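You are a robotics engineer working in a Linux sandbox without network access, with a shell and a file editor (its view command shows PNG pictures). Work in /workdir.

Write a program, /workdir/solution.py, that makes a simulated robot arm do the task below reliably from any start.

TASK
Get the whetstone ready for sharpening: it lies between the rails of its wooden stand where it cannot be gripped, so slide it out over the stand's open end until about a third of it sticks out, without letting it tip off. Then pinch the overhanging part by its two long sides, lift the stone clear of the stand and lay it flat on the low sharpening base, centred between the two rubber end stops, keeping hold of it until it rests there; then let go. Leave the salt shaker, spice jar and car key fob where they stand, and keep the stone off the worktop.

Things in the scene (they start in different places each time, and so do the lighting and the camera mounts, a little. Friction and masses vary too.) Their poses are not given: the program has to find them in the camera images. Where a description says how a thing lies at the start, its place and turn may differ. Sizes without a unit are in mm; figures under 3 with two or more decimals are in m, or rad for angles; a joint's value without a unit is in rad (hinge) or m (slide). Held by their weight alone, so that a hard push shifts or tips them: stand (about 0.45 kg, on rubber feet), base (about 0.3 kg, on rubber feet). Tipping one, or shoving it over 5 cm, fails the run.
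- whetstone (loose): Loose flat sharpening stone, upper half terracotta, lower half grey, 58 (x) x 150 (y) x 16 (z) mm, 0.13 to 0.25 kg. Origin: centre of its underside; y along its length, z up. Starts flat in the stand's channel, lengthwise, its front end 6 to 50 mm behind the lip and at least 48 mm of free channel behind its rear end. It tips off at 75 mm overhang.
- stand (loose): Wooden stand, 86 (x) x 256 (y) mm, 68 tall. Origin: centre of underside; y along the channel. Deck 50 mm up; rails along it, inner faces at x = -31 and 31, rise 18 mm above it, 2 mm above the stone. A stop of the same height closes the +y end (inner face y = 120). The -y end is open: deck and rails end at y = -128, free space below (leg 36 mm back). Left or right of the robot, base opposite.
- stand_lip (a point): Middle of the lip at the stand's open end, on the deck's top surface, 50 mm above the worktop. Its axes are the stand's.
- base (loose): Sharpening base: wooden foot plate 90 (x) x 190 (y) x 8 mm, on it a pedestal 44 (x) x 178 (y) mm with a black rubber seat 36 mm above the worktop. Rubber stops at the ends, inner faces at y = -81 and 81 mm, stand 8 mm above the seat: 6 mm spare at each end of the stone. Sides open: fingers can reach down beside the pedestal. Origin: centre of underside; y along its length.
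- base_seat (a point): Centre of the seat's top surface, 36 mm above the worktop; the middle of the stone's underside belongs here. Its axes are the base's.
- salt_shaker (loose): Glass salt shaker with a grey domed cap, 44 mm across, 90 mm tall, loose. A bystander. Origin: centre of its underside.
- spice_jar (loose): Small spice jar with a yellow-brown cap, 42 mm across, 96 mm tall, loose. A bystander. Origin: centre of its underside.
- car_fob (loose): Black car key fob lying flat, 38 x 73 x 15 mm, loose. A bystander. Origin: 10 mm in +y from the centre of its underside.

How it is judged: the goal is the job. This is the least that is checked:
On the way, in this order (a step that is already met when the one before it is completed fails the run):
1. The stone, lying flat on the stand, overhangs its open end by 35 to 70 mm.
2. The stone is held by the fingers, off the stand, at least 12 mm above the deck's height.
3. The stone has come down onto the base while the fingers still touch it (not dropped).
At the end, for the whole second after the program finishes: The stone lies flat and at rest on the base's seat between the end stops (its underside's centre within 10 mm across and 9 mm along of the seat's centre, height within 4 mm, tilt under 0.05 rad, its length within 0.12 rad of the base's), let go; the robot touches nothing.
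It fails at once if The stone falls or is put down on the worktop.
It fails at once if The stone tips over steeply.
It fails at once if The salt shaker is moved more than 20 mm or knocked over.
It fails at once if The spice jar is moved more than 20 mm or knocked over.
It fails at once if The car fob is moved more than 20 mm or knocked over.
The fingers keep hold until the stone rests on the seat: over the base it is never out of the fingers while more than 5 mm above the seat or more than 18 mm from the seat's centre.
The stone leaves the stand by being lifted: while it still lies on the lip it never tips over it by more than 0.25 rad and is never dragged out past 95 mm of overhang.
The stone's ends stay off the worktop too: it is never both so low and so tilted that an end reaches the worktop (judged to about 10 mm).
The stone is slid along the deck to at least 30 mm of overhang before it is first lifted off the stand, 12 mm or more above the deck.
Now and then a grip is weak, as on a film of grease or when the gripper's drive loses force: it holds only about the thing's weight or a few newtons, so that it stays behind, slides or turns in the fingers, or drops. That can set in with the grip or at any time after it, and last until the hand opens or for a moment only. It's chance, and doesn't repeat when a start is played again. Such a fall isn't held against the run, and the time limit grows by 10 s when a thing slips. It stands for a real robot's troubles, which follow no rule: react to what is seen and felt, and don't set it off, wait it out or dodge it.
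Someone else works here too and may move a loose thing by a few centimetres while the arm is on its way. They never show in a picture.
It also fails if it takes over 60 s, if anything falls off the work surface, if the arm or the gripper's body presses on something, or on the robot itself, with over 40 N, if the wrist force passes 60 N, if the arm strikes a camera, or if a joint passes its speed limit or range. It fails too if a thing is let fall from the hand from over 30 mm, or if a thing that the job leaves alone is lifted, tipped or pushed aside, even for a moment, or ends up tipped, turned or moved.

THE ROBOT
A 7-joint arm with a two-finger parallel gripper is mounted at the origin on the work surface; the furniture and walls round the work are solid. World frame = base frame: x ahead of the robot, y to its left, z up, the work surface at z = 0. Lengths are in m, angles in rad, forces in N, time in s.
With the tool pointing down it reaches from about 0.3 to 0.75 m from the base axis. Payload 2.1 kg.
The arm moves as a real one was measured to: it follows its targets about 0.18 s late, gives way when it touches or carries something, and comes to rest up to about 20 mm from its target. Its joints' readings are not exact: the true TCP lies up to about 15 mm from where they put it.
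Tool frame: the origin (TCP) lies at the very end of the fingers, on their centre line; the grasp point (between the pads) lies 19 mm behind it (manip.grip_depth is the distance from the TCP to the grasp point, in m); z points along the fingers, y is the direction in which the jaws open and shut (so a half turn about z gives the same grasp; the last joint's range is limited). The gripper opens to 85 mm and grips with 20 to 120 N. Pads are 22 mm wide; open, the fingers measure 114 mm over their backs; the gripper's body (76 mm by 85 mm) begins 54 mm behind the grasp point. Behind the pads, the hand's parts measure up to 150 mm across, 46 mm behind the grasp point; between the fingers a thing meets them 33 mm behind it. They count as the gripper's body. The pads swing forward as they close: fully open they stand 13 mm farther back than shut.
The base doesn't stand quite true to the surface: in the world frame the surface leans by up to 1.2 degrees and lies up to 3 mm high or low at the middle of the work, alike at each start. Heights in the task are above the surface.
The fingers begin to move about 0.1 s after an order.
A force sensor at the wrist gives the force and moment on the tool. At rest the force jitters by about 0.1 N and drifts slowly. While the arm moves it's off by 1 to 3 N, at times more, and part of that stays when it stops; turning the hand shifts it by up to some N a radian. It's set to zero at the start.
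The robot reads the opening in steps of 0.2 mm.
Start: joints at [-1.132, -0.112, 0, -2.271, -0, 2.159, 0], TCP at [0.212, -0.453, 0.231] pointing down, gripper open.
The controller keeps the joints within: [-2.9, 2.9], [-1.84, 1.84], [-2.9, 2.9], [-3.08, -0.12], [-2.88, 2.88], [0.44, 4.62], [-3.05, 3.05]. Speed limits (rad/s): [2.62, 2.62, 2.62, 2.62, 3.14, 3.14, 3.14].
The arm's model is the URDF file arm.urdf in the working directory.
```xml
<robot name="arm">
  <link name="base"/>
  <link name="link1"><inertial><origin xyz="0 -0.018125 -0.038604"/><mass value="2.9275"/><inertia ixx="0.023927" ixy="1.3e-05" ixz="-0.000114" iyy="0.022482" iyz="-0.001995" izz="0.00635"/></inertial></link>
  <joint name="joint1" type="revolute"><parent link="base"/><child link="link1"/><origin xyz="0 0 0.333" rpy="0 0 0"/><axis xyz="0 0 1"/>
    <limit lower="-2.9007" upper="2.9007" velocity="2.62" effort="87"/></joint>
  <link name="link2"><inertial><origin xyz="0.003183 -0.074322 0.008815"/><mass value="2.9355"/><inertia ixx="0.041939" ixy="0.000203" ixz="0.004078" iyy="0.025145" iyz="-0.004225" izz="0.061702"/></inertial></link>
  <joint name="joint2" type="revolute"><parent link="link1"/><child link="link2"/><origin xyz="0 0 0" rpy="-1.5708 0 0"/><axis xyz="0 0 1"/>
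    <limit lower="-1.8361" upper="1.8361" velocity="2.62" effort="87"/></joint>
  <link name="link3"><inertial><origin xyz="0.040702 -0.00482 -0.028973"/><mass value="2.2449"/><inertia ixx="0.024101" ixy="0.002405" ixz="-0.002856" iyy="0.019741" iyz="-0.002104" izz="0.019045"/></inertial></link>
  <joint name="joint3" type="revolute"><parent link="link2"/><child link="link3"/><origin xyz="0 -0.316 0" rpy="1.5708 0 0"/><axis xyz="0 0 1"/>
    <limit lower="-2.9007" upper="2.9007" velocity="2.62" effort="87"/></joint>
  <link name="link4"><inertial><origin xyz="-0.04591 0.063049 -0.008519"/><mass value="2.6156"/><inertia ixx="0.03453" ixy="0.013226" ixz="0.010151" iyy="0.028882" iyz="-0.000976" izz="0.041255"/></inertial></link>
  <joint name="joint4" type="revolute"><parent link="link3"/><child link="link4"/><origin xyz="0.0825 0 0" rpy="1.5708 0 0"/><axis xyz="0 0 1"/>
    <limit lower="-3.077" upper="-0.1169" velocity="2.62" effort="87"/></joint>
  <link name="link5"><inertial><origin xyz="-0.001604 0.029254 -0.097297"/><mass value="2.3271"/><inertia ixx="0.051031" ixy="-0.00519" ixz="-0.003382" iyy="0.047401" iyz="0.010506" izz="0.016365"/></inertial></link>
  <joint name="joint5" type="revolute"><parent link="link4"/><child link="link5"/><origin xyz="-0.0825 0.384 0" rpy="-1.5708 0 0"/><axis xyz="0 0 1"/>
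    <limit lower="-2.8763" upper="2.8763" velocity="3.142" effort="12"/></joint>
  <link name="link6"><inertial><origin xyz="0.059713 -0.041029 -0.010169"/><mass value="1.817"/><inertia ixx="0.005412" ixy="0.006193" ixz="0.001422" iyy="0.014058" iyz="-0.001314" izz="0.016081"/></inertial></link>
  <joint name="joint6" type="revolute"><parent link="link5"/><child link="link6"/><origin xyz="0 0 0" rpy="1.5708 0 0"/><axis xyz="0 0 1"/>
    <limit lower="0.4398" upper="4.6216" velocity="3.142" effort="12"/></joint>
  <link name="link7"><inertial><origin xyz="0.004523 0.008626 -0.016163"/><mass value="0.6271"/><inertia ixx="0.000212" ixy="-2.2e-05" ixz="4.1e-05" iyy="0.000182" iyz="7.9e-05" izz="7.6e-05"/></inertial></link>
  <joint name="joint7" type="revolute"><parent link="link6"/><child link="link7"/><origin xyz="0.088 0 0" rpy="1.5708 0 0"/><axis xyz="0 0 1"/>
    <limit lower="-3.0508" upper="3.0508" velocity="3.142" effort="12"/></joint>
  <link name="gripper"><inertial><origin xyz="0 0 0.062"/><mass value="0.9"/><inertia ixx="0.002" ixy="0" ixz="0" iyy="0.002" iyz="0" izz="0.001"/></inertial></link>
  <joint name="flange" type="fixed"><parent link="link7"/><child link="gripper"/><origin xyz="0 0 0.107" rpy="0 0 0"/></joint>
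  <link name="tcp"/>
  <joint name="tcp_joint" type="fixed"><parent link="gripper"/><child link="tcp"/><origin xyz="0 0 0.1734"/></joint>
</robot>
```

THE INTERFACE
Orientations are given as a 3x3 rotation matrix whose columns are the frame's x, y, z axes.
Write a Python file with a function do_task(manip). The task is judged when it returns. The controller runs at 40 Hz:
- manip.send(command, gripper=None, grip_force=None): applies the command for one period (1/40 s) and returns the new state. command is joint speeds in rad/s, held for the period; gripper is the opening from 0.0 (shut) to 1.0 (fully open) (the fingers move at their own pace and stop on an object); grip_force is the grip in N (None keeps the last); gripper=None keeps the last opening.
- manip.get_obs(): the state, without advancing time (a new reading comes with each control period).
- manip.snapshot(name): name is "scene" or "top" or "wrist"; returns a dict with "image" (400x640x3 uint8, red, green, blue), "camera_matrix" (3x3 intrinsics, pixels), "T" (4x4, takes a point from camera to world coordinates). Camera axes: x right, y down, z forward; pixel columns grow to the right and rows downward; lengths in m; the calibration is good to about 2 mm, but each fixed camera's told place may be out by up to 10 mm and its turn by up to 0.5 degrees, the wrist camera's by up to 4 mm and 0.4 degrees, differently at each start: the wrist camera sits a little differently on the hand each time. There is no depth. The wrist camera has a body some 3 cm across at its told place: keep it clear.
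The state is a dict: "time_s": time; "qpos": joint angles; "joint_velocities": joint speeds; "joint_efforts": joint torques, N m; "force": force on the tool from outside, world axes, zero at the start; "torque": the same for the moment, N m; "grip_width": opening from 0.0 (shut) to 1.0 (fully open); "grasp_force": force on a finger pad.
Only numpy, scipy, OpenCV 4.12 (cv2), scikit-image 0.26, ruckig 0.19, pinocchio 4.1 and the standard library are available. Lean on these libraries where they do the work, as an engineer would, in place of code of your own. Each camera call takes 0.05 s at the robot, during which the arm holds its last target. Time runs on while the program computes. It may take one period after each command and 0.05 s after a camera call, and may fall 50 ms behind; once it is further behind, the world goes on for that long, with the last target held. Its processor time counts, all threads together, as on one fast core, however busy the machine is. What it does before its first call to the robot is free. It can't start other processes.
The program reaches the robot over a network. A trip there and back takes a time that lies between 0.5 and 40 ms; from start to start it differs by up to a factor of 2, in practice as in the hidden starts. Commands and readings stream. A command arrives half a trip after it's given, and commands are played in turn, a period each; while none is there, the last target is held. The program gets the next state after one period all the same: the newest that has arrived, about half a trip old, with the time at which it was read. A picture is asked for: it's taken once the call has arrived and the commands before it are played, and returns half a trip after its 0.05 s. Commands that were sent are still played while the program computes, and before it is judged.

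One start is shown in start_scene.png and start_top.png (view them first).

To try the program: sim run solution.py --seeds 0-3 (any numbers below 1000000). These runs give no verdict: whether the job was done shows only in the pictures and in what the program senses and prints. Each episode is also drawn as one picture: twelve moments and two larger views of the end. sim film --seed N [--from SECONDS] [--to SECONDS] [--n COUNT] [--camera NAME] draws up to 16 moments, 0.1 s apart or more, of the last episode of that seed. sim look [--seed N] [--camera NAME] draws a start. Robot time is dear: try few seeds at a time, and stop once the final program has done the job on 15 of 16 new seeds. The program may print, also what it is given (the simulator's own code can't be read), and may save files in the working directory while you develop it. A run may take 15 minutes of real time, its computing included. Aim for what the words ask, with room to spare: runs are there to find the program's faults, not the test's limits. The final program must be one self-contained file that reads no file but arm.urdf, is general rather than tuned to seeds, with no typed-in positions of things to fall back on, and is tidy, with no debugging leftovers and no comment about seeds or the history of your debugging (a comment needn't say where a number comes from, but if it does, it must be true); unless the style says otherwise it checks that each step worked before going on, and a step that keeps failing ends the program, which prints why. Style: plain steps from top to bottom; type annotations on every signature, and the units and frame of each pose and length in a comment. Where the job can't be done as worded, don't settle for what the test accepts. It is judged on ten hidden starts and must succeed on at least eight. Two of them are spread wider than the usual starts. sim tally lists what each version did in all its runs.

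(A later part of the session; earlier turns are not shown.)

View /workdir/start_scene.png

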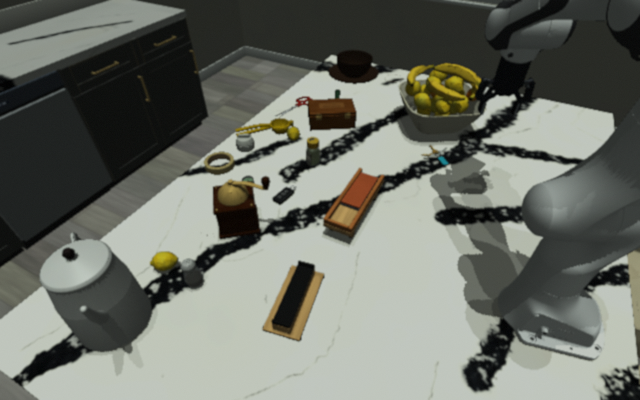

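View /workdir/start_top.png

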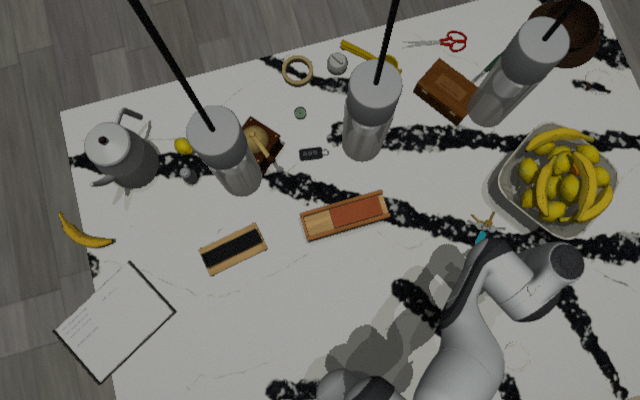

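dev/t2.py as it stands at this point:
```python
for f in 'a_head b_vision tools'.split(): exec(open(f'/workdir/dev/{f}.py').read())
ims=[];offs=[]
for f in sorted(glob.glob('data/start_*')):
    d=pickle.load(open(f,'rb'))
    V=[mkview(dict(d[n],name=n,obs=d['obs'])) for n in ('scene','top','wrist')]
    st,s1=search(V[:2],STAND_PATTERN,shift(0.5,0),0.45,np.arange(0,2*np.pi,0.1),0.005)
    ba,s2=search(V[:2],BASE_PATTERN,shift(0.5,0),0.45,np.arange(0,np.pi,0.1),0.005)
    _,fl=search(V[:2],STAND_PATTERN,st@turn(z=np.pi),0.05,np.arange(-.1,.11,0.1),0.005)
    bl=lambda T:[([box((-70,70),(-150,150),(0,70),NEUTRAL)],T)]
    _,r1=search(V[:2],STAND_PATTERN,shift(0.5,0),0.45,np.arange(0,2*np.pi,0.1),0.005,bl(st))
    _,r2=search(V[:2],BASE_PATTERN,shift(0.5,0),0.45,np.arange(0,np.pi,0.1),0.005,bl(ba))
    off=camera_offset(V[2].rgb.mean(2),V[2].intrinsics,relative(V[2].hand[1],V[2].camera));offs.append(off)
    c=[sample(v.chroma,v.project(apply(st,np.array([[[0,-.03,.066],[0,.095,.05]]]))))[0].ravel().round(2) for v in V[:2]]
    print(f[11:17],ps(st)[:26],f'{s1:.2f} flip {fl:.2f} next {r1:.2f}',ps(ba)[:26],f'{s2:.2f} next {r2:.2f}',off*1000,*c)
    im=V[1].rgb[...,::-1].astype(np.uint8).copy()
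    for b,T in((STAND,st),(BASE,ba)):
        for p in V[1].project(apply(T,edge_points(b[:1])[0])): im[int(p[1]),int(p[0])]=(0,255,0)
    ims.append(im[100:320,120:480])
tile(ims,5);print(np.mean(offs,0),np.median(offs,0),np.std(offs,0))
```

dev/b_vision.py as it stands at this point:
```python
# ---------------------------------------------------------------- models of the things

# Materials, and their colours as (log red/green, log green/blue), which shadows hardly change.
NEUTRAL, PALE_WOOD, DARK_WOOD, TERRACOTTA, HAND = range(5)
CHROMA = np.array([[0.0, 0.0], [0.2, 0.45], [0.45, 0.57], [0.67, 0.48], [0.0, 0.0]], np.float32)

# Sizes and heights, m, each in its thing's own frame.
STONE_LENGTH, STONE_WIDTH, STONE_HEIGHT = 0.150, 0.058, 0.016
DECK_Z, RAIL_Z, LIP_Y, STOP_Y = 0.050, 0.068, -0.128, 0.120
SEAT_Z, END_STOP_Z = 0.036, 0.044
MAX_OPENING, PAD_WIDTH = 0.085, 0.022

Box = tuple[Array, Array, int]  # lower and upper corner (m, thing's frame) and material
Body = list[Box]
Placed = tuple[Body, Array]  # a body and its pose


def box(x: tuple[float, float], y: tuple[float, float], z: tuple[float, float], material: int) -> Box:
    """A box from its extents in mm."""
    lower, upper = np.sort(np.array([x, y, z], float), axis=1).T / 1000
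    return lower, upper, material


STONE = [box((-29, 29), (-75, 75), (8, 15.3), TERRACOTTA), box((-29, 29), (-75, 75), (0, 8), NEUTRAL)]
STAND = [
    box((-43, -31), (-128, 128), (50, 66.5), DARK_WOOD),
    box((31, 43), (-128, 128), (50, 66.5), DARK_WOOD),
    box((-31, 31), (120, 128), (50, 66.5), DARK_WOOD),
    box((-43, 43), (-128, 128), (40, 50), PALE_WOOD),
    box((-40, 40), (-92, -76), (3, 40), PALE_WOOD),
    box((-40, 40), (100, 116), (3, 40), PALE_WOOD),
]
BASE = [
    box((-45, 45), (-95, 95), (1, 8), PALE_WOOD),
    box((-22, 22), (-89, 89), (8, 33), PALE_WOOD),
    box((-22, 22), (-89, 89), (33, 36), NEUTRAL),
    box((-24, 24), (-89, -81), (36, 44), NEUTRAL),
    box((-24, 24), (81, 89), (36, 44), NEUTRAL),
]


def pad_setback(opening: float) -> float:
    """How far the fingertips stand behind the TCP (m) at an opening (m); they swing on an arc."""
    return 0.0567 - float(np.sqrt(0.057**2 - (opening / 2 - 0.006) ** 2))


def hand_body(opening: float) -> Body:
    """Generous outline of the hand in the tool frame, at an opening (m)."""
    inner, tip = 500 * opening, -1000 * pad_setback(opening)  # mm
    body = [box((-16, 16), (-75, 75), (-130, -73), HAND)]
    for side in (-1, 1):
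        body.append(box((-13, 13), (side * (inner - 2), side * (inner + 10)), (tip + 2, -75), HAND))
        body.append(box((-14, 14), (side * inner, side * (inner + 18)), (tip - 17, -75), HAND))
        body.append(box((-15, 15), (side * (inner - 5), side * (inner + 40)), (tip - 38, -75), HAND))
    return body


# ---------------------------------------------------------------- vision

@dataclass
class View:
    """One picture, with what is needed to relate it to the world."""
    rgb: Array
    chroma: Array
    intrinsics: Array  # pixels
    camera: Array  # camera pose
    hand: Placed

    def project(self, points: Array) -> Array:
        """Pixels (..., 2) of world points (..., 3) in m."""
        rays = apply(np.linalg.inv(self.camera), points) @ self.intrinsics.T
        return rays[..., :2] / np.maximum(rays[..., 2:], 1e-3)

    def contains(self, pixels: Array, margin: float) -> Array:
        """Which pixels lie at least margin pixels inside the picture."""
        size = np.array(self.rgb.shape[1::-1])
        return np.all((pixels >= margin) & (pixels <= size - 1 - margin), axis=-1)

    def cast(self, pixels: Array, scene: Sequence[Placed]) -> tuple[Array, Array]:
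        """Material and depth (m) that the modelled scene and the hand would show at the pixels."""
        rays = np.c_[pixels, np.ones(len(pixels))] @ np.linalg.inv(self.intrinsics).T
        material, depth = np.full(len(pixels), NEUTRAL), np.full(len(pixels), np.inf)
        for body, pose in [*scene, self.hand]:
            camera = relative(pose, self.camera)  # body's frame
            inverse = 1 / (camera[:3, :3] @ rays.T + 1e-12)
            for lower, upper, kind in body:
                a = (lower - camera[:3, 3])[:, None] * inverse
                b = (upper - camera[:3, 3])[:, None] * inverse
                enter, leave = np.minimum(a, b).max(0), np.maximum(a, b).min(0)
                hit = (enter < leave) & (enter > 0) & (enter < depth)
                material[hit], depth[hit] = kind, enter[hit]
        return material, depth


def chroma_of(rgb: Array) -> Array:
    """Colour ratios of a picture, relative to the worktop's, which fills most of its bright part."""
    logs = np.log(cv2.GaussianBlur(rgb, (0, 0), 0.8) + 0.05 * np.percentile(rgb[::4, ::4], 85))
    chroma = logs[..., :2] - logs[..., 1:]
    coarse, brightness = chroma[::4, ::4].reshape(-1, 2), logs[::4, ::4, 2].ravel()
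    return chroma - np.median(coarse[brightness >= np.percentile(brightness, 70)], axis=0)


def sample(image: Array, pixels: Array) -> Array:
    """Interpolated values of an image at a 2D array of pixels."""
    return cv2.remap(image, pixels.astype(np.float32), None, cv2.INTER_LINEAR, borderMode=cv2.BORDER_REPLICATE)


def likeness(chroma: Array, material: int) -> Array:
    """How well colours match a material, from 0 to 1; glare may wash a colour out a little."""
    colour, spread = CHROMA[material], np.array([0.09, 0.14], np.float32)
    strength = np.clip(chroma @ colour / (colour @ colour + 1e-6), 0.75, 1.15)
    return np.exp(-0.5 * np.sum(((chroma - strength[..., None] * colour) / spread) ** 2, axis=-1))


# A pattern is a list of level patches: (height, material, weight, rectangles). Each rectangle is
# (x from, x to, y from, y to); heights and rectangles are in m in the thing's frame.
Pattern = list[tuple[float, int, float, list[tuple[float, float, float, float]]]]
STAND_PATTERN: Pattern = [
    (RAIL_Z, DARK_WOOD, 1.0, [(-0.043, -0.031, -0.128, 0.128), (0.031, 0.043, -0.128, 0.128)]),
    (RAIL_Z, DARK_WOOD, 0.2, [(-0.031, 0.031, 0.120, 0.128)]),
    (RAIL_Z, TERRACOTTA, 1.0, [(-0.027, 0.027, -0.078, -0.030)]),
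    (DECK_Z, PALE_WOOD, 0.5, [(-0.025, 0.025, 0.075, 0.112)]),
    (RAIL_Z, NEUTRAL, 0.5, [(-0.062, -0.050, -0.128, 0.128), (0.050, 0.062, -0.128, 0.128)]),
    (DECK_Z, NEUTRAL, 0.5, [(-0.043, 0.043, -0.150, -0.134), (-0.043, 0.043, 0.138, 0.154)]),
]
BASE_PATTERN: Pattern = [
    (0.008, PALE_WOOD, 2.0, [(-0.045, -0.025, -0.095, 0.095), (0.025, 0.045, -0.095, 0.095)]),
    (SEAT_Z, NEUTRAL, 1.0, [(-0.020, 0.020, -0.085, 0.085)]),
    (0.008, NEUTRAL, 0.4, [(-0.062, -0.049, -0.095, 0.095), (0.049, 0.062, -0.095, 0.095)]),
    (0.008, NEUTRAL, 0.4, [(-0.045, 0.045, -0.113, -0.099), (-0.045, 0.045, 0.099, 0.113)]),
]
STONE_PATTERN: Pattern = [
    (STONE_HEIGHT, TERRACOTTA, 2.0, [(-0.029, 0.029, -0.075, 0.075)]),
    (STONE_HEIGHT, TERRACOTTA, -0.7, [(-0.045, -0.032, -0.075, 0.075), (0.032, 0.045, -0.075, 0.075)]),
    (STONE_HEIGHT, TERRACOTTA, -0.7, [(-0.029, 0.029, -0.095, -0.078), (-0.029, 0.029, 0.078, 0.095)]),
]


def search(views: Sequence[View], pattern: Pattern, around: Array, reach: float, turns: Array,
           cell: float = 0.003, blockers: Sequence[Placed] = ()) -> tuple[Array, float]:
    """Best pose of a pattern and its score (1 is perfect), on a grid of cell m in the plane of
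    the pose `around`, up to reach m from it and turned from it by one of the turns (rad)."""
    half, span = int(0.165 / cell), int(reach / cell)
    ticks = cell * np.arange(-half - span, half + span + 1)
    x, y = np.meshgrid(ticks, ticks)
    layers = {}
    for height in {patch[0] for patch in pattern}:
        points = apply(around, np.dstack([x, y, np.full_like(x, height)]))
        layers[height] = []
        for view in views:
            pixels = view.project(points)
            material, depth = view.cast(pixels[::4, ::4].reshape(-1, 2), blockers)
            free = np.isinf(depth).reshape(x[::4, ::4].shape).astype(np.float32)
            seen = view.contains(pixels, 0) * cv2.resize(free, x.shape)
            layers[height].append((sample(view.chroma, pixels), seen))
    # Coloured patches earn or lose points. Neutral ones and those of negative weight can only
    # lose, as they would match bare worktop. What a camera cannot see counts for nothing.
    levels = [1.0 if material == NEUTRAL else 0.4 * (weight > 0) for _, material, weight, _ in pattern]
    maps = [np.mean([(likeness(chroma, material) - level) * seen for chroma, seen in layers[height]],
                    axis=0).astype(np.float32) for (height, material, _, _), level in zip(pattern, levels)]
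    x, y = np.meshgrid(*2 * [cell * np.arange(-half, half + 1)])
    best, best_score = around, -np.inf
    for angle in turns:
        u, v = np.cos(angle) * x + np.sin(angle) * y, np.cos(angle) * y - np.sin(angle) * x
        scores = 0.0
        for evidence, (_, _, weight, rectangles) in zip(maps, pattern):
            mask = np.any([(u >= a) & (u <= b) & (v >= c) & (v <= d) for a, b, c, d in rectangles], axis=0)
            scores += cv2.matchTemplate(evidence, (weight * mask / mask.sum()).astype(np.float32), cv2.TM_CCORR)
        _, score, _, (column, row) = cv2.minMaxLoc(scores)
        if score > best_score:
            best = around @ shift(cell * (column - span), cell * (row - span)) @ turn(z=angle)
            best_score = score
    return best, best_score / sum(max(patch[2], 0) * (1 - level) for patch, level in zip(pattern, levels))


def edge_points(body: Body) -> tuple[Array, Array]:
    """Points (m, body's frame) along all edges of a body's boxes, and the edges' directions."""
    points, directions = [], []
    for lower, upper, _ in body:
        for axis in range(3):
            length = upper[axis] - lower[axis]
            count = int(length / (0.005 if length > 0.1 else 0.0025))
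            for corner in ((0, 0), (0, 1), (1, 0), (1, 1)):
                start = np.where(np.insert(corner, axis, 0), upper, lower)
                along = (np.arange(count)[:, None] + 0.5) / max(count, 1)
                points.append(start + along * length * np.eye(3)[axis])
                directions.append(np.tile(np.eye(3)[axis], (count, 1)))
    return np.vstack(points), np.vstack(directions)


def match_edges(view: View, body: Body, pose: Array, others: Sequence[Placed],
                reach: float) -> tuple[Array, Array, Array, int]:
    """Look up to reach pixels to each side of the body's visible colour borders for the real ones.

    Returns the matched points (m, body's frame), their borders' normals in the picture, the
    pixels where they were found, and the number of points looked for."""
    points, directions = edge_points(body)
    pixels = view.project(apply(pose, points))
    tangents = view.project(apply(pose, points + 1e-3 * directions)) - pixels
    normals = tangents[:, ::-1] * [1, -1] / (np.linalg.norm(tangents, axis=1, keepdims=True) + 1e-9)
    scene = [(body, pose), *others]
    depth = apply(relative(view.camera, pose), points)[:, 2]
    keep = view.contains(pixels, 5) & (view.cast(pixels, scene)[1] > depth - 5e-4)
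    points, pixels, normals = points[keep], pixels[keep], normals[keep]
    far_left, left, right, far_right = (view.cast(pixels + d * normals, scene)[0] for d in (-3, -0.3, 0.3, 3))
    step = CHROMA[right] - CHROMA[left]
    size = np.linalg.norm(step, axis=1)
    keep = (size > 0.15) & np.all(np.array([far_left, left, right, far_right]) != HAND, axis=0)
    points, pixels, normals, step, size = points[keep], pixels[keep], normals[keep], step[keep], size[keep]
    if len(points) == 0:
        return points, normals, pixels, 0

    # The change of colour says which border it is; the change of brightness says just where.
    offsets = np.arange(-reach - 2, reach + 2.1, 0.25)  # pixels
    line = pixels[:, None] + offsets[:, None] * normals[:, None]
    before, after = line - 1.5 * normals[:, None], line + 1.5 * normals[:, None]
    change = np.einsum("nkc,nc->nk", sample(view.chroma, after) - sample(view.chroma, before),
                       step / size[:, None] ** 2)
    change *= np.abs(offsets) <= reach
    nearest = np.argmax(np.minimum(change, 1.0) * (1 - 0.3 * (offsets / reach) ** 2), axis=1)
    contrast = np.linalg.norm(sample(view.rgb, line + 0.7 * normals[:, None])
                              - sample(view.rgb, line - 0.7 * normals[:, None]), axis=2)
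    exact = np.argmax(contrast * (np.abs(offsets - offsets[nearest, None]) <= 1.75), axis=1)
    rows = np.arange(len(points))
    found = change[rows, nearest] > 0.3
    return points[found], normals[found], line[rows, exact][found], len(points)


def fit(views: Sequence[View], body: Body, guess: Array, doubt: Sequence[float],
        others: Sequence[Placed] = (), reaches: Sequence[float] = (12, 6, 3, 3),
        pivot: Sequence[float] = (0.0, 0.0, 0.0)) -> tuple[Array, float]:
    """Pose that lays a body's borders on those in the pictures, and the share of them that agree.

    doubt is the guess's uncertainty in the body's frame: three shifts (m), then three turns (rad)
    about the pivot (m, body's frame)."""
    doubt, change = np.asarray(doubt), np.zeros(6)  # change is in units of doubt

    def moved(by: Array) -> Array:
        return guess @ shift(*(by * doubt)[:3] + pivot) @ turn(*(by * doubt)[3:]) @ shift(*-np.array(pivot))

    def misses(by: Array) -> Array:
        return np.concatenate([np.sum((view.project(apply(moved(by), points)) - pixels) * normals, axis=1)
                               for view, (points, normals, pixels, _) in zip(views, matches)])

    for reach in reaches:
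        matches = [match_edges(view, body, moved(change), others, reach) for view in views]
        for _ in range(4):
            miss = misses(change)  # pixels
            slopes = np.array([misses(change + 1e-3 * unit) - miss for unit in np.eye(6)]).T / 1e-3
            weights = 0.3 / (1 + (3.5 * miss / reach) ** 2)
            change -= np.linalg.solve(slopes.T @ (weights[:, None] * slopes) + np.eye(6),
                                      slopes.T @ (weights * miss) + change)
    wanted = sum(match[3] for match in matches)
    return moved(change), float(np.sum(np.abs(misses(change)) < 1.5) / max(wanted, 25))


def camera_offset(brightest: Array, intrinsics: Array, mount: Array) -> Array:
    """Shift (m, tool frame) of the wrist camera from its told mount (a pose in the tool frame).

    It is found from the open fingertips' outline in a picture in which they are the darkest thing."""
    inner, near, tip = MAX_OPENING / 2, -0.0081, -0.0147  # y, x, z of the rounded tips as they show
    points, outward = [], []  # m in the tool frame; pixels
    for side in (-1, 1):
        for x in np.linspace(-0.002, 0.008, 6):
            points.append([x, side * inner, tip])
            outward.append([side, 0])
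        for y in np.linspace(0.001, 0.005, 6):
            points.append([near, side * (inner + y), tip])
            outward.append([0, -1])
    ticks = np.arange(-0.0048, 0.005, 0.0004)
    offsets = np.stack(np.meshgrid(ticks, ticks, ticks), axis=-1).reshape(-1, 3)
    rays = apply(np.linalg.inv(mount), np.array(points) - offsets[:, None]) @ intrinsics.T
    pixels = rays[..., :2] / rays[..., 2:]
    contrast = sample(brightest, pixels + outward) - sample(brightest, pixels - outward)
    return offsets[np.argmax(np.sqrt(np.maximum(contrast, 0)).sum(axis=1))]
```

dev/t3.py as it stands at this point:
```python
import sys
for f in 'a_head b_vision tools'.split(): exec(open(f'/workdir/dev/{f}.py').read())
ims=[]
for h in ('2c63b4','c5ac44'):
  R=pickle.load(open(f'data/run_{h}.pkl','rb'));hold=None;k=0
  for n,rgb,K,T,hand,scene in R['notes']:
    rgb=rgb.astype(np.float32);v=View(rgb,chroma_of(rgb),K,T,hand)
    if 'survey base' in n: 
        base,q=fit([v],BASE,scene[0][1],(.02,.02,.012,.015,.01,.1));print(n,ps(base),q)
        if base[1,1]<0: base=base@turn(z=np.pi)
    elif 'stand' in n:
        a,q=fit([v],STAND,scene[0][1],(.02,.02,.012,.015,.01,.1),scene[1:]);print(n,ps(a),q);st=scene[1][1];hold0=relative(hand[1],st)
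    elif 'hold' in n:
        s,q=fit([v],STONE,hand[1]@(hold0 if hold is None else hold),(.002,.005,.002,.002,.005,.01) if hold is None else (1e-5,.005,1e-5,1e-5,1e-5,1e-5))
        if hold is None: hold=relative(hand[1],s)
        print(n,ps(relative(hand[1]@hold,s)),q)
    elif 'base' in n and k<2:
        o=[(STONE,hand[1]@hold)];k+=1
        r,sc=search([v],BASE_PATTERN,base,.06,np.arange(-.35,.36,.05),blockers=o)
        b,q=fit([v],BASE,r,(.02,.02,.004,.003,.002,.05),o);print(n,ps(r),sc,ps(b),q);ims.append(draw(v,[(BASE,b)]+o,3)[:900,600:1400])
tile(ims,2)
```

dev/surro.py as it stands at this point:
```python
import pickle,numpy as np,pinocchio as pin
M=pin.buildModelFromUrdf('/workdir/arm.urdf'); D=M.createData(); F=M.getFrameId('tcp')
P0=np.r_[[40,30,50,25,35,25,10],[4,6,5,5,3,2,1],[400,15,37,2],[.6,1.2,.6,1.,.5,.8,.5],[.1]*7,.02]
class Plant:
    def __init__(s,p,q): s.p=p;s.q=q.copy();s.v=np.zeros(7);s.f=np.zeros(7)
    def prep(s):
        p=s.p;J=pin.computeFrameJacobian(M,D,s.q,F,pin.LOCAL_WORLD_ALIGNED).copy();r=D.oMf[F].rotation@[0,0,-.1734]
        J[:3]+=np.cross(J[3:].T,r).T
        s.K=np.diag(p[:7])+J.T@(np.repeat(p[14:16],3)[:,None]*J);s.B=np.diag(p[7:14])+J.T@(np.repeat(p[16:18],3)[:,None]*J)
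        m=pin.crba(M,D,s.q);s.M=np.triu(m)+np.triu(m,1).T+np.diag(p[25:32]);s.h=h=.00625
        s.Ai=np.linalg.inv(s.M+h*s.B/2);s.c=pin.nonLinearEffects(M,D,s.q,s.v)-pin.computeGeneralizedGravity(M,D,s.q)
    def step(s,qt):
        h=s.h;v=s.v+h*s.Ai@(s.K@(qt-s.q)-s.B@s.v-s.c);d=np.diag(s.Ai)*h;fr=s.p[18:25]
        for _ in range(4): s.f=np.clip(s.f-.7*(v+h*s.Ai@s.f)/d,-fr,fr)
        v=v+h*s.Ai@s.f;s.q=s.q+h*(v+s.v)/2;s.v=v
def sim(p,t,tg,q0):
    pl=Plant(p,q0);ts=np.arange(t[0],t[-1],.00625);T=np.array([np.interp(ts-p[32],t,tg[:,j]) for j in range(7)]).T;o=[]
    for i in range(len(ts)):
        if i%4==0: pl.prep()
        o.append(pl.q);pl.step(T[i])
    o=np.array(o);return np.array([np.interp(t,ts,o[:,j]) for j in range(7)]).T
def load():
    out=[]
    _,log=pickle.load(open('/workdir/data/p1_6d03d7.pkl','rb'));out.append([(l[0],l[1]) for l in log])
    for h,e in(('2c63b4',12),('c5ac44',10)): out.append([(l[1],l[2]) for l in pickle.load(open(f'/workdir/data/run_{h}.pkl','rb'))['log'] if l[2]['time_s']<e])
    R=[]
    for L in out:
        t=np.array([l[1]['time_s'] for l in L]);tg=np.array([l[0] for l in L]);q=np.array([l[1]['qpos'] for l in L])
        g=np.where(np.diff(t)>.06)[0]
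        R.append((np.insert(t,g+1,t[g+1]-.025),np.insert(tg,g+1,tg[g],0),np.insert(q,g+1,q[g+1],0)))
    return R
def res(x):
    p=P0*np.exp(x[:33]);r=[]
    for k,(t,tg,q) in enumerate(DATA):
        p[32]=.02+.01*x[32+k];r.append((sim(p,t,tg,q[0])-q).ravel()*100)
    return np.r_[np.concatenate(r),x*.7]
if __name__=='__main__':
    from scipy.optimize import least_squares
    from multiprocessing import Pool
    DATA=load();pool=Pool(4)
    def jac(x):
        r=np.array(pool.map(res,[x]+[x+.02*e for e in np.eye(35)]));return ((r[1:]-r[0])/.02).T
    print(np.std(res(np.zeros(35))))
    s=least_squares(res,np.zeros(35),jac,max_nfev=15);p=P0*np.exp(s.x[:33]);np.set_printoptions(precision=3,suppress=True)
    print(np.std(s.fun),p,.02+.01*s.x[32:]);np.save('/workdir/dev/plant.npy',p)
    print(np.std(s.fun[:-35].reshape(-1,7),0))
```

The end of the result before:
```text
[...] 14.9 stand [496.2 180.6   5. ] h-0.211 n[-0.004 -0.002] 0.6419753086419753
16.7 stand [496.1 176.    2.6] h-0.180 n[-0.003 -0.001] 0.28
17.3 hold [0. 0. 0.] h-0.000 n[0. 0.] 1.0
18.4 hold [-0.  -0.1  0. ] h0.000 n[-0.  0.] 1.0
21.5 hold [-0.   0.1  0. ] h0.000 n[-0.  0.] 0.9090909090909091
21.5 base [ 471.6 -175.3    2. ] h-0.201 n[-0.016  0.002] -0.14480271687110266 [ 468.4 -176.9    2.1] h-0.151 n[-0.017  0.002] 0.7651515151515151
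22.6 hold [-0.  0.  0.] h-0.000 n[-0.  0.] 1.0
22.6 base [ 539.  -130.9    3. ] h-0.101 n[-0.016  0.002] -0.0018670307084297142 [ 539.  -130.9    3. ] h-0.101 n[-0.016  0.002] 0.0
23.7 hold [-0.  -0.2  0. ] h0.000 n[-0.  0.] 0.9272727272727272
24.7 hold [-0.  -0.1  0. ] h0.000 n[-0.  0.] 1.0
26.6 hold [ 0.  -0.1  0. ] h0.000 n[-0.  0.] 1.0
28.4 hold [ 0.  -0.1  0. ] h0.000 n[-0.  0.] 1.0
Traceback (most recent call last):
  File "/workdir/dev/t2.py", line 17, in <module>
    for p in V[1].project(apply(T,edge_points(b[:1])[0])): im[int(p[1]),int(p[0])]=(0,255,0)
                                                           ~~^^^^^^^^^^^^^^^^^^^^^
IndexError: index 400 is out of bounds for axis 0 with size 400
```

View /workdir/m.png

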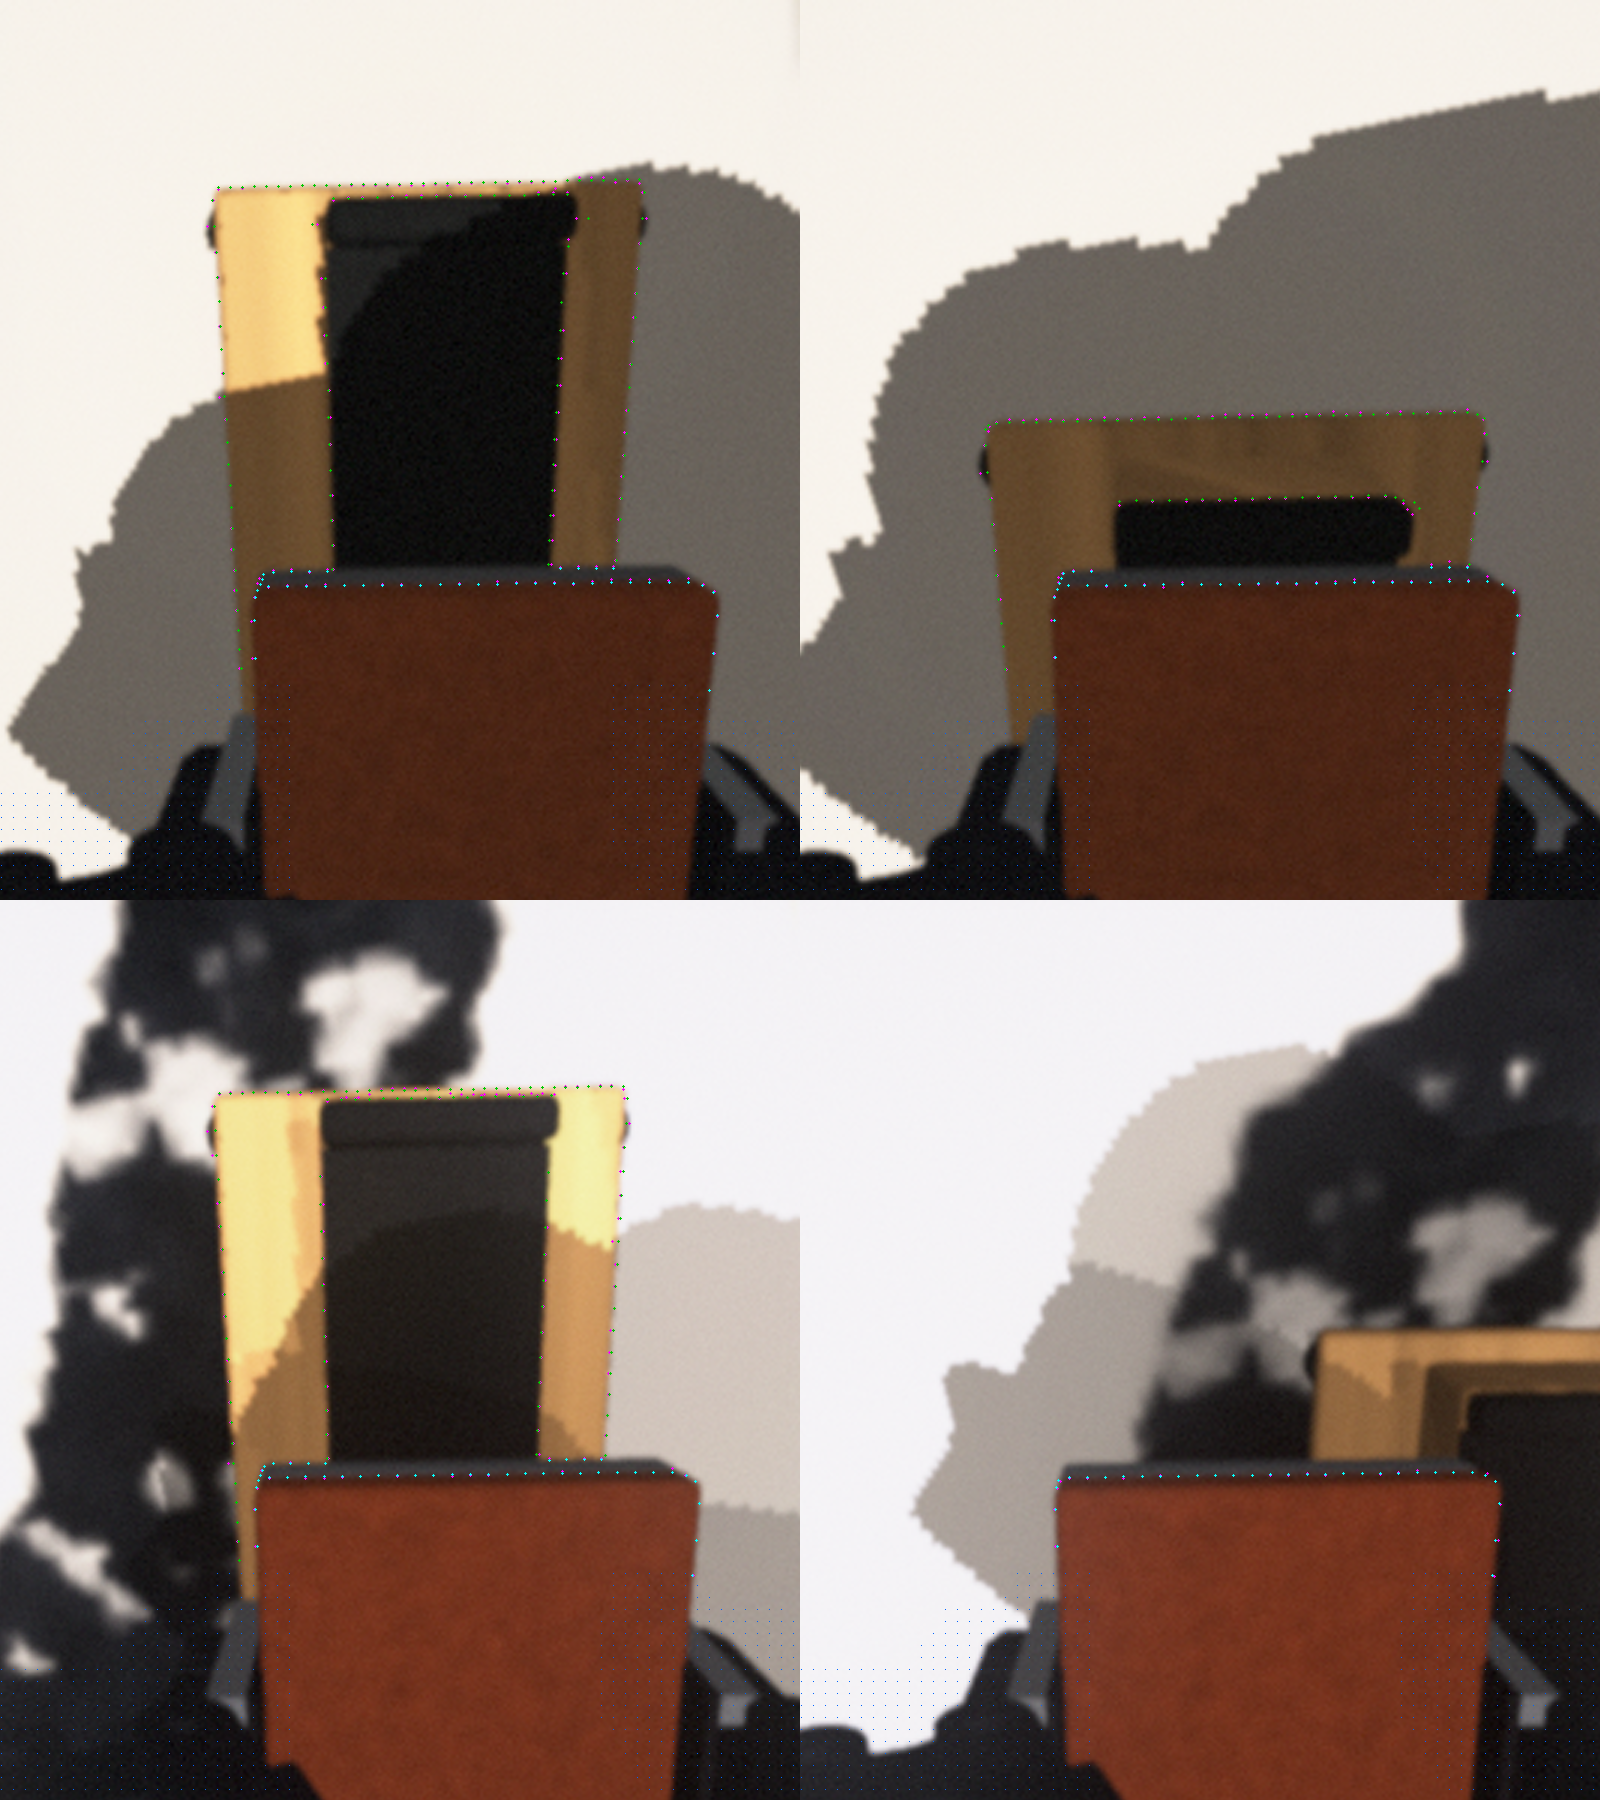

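```bash
cd /workdir; python3 - <<'E'
s=open('dev/b_vision.py').read()
s=s.replace('''    colour, spread = CHROMA[material], np.array([0.09, 0.14], np.float32)
''','''    colour, spread = CHROMA[material], CHROMA_SPREAD[material]
''').replace('''    return np.exp(-0.5 * np.sum(((chroma - strength[..., None] * colour) / spread) ** 2, axis=-1))''','''    miss = np.sum(((chroma - strength[..., None] * colour) / spread) ** 2, axis=-1)
    return np.minimum(1.0, 1.5 * np.exp(-0.5 * miss))''')
s=s.replace('''np.float32)

# Sizes''','''np.float32)
CHROMA_SPREAD = np.array([[0.15, 0.17], [0.14, 0.13], [0.09, 0.13], [0.08, 0.13]], np.float32)

# Sizes''')
s=s.replace("box((-24, 24)","box((-23, 23)")
open('dev/b_vision.py','w').write(s)
s=open('dev/surro.py').read()
s=s.replace("s.c=pin.nonLin","s.c=J[2]*s.load+pin.nonLin").replace("s.f=np.zeros(7)","s.f=np.zeros(7);s.load=0")
s=s.replace("def sim(p,t,tg,q0):\n    pl=Plant(p,q0);","def sim(p,t,tg,q0):\n    pl=Plant(p,q0);pl.load=2.1*(t[0]>17);")
s=s.replace("for h,e in(('2c63b4',12),('c5ac44',10))","for h,b,e in(('2c63b4',0,8.8),('2c63b4',13.4,16.5),('2c63b4',19.2,23.9),('c5ac44',19,30))").replace("if l[2]['time_s']<e","if b<l[2]['time_s']<e").replace("35","37").replace("[40,30,50,25,37,25,10]","[40,30,50,25,35,25,10]").replace("-37]","-37]")
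s=s.replace("P0=np.r_[[40,30,50,25,35,25,10],[4,6,5,5,3,2,1],[400,15,37,2],[.6,1.2,.6,1.,.5,.8,.5],[.1]*7,.02]","P0=np.r_[[40,20,80,30,20,20,9],[6,4,8,7,3,1.5,1],[350,15,30,2],[.7,.8,.9,.75,.6,.5,.45],[.1]*7,.02]").replace(".02+.01*",".07+.01*").replace("x*.7]","x*2]")
open('dev/surro.py','w').write(s)
E
python3 dev/t2.py | cut -c1-110;python3 dev/t3.py | grep base; OMP_NUM_THREADS=1 python3 dev/surro.py
```

```text
0c020d [470. 230.   0.] h-0.183 n 0.72 flip 0.17 next 0.00 [ 460. -110.    0.] h3.000 0.67 next 0.00 [2.  0.4 
1b7a2a [510. 185.   0.] h-0.083 n 0.75 flip 0.18 next 0.00 [ 550. -150.    0.] h3.100 0.60 next 0.00 [0.8 1.2 
2f12fe [600. 130.   0.] h-0.183 n 0.71 flip 0.43 next 0.00 [ 595. -235.    0.] h3.100 0.54 next 0.00 [ 1.2 -3.
33ecfa [570. 100.   0.] h-0.183 n 0.79 flip 0.33 next 0.00 [ 575. -230.    0.] h3.000 0.45 next 0.00 [-2.4  1.
3beeed [ 485. -195.    0.] h-0.08 0.47 flip 0.17 next 0.00 [550. 165.   0.] h2.900 n[ 0.53 next 0.00 [ 3.6  1.
4eab50 [505. -60.   0.] h-0.000 n 0.79 flip 0.46 next 0.00 [495. 280.   0.] h2.900 n[ 0.39 next 0.00 [ 3.2 -2.
52f058 [595.  85.   0.] h-0.183 n 0.72 flip 0.36 next -0.00 [ 560. -260.    0.] h0.200 0.85 next 0.00 [-2.  -2
535760 [ 520. -130.    0.] h0.100 0.56 flip 0.24 next 0.00 [520. 190.   0.] h0.200 n[ 0.58 next 0.00 [-0.8  0.
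53f45c [535. 300.   0.] h-0.183 n 0.81 flip 0.30 next 0.00 [475. -65.   0.] h0.200 n[ 0.71 next 0.00 [ 2.4 -1.
60f447 [ 540. -205.    0.] h-0.08 0.64 flip 0.19 next 0.00 [525. 135.   0.] h3.000 n[ 0.67 next 0.00 [ 0.8  2.
617686 [440.  95.   0.] h0.100 n[ 0.59 flip 0.10 next 0.00 [ 490. -270.    0.] h3.100 0.56 next 0.00 [-0.4 -1.
66c5a1 [ 515. -250.    0.] h-0.18 0.65 flip 0.43 next 0.00 [525. 105.   0.] h3.100 n[ 0.45 next 0.00 [-0.8 -1.
6873d4 [595. 255.   0.] h-0.183 n 0.72 flip 0.27 next 0.00 [595. -85.   0.] h3.000 n[ 0.60 next 0.00 [-0.4  0.
6b6c21 [ 420. -225.    0.] h-0.00 0.58 flip 0.37 next 0.00 [415. 135.   0.] h0.200 n[ 0.82 next 0.00 [0.4 0.4 
6bb749 [515. 285.   0.] h-0.083 n 0.54 flip 0.09 next 0.00 [460. -55.   0.] h0.100 n[ 0.11 next 0.00 [ 2.8 -0.
6c2426 [ 440. -190.    0.] h0.200 0.59 flip 0.17 next 0.00 [455. 145.   0.] h0.200 n[ 0.39 next 0.00 [0.8 1.6 
88c2ba [540.  35.   0.] h-0.083 n 0.72 flip 0.47 next 0.00 [ 530. -295.    0.] h0.200 0.53 next 0.00 [-1.2 -2.
8a2b91 [ 610. -160.    0.] h0.200 0.35 flip 0.25 next -0.00 [635. 200.   0.] h3.100 n[ 0.29 next 0.00 [-0.8 -2
9294e7 [ 510. -165.    0.] h-0.18 0.55 flip 0.08 next -0.00 [535. 190.   0.] h0.200 n[ 0.54 next 0.00 [ 0.4 -0
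a00ad7 [ 540. -295.    0.] h-0.08 0.71 flip 0.22 next -0.00 [540.  80.   0.] h0.200 n[ 0.58 next 0.00 [-1.6 -0
ba7237 [450. 165.   0.] h0.100 n[ 0.75 flip 0.33 next 0.00 [ 480. -165.    0.] h3.000 0.55 next 0.00 [-2.8 -0.
c2cb21 [ 500. -110.    0.] h-0.08 0.53 flip 0.03 next -0.00 [570. 240.   0.] h2.900 n[ 0.57 next 0.00 [0.4 2. 
c76dc7 [425. 265.   0.] h-0.183 n 0.56 flip 0.21 next 0.00 [465. -70.   0.] h2.900 n[ 0.36 next 0.00 [-2.4  0.
d0b18b [ 630. -105.    0.] h0.200 0.78 flip 0.44 next 0.00 [650. 240.   0.] h0.100 n[ 0.58 next 0.00 [-1.2  1.
eac8ef [ 565. -190.    0.] h-0.18 0.72 flip 0.19 next -0.00 [525. 160.   0.] h0.100 n[ 0.67 next 0.00 [-2.   0
fb05a2 [ 575. -145.    0.] h-0.18 0.78 flip 0.07 next 0.00 [575. 235.   0.] h2.900 n[ 0.64 next 0.00 [1.6 0.  
[ 0.0001 -0.0002 -0.    ] [0.     0.0002 0.0002] [0.0018 0.0016 0.0016]
3.8 survey base [534.2 153.7   6.8] h2.980 n[-0.023 -0.001] 0.8858695652173914
22.1 base [531.7 157.2   6.8] h-0.212 n[-0.023 -0.001] 0.334001233180364 [531.9 158.7   7.1] h-0.160 n[-0.024 -0.002] 0.8992248062015504
23.6 base [525.8 158.1   6.6] h-0.112 n[-0.023 -0.001] 0.12962461759646735 [530.9 159.7   6.8] h-0.157 n[-0.023  0.001] 0.8557692307692307
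3.0 survey base [ 470.7 -181.2    2. ] h-0.152 n[-0.017  0.002] 0.9032258064516129
21.5 base [ 468.2 -177.8    2. ] h-0.152 n[-0.017  0.002] 0.31928976376851403 [ 468.3 -177.     1.8] h-0.151 n[-0.017  0.002] 0.7751937984496124
22.6 base [ 461.8 -179.9    1.9] h-0.102 n[-0.017  0.002] 0.05674454073111217 [ 464.  -176.8   -0.9] h-0.137 n[-0.017  0.004] 0.853448275862069
0.43674141969694136
0.2922220498706077 [ 69.719  16.747  66.017  21.02   28.685  15.49    7.554   9.255   3.54
   7.115   5.33    3.004   1.183   0.904 287.236  11.241  28.719   1.691
   0.886   0.632   0.888   0.674   0.674   0.381   0.387   0.2     0.034
   0.098   0.101   0.086   0.048   0.056   0.024] [0.072 0.065 0.062 0.066 0.072]
[0.09  0.414 0.05  0.262 0.048 0.304 0.079]
```

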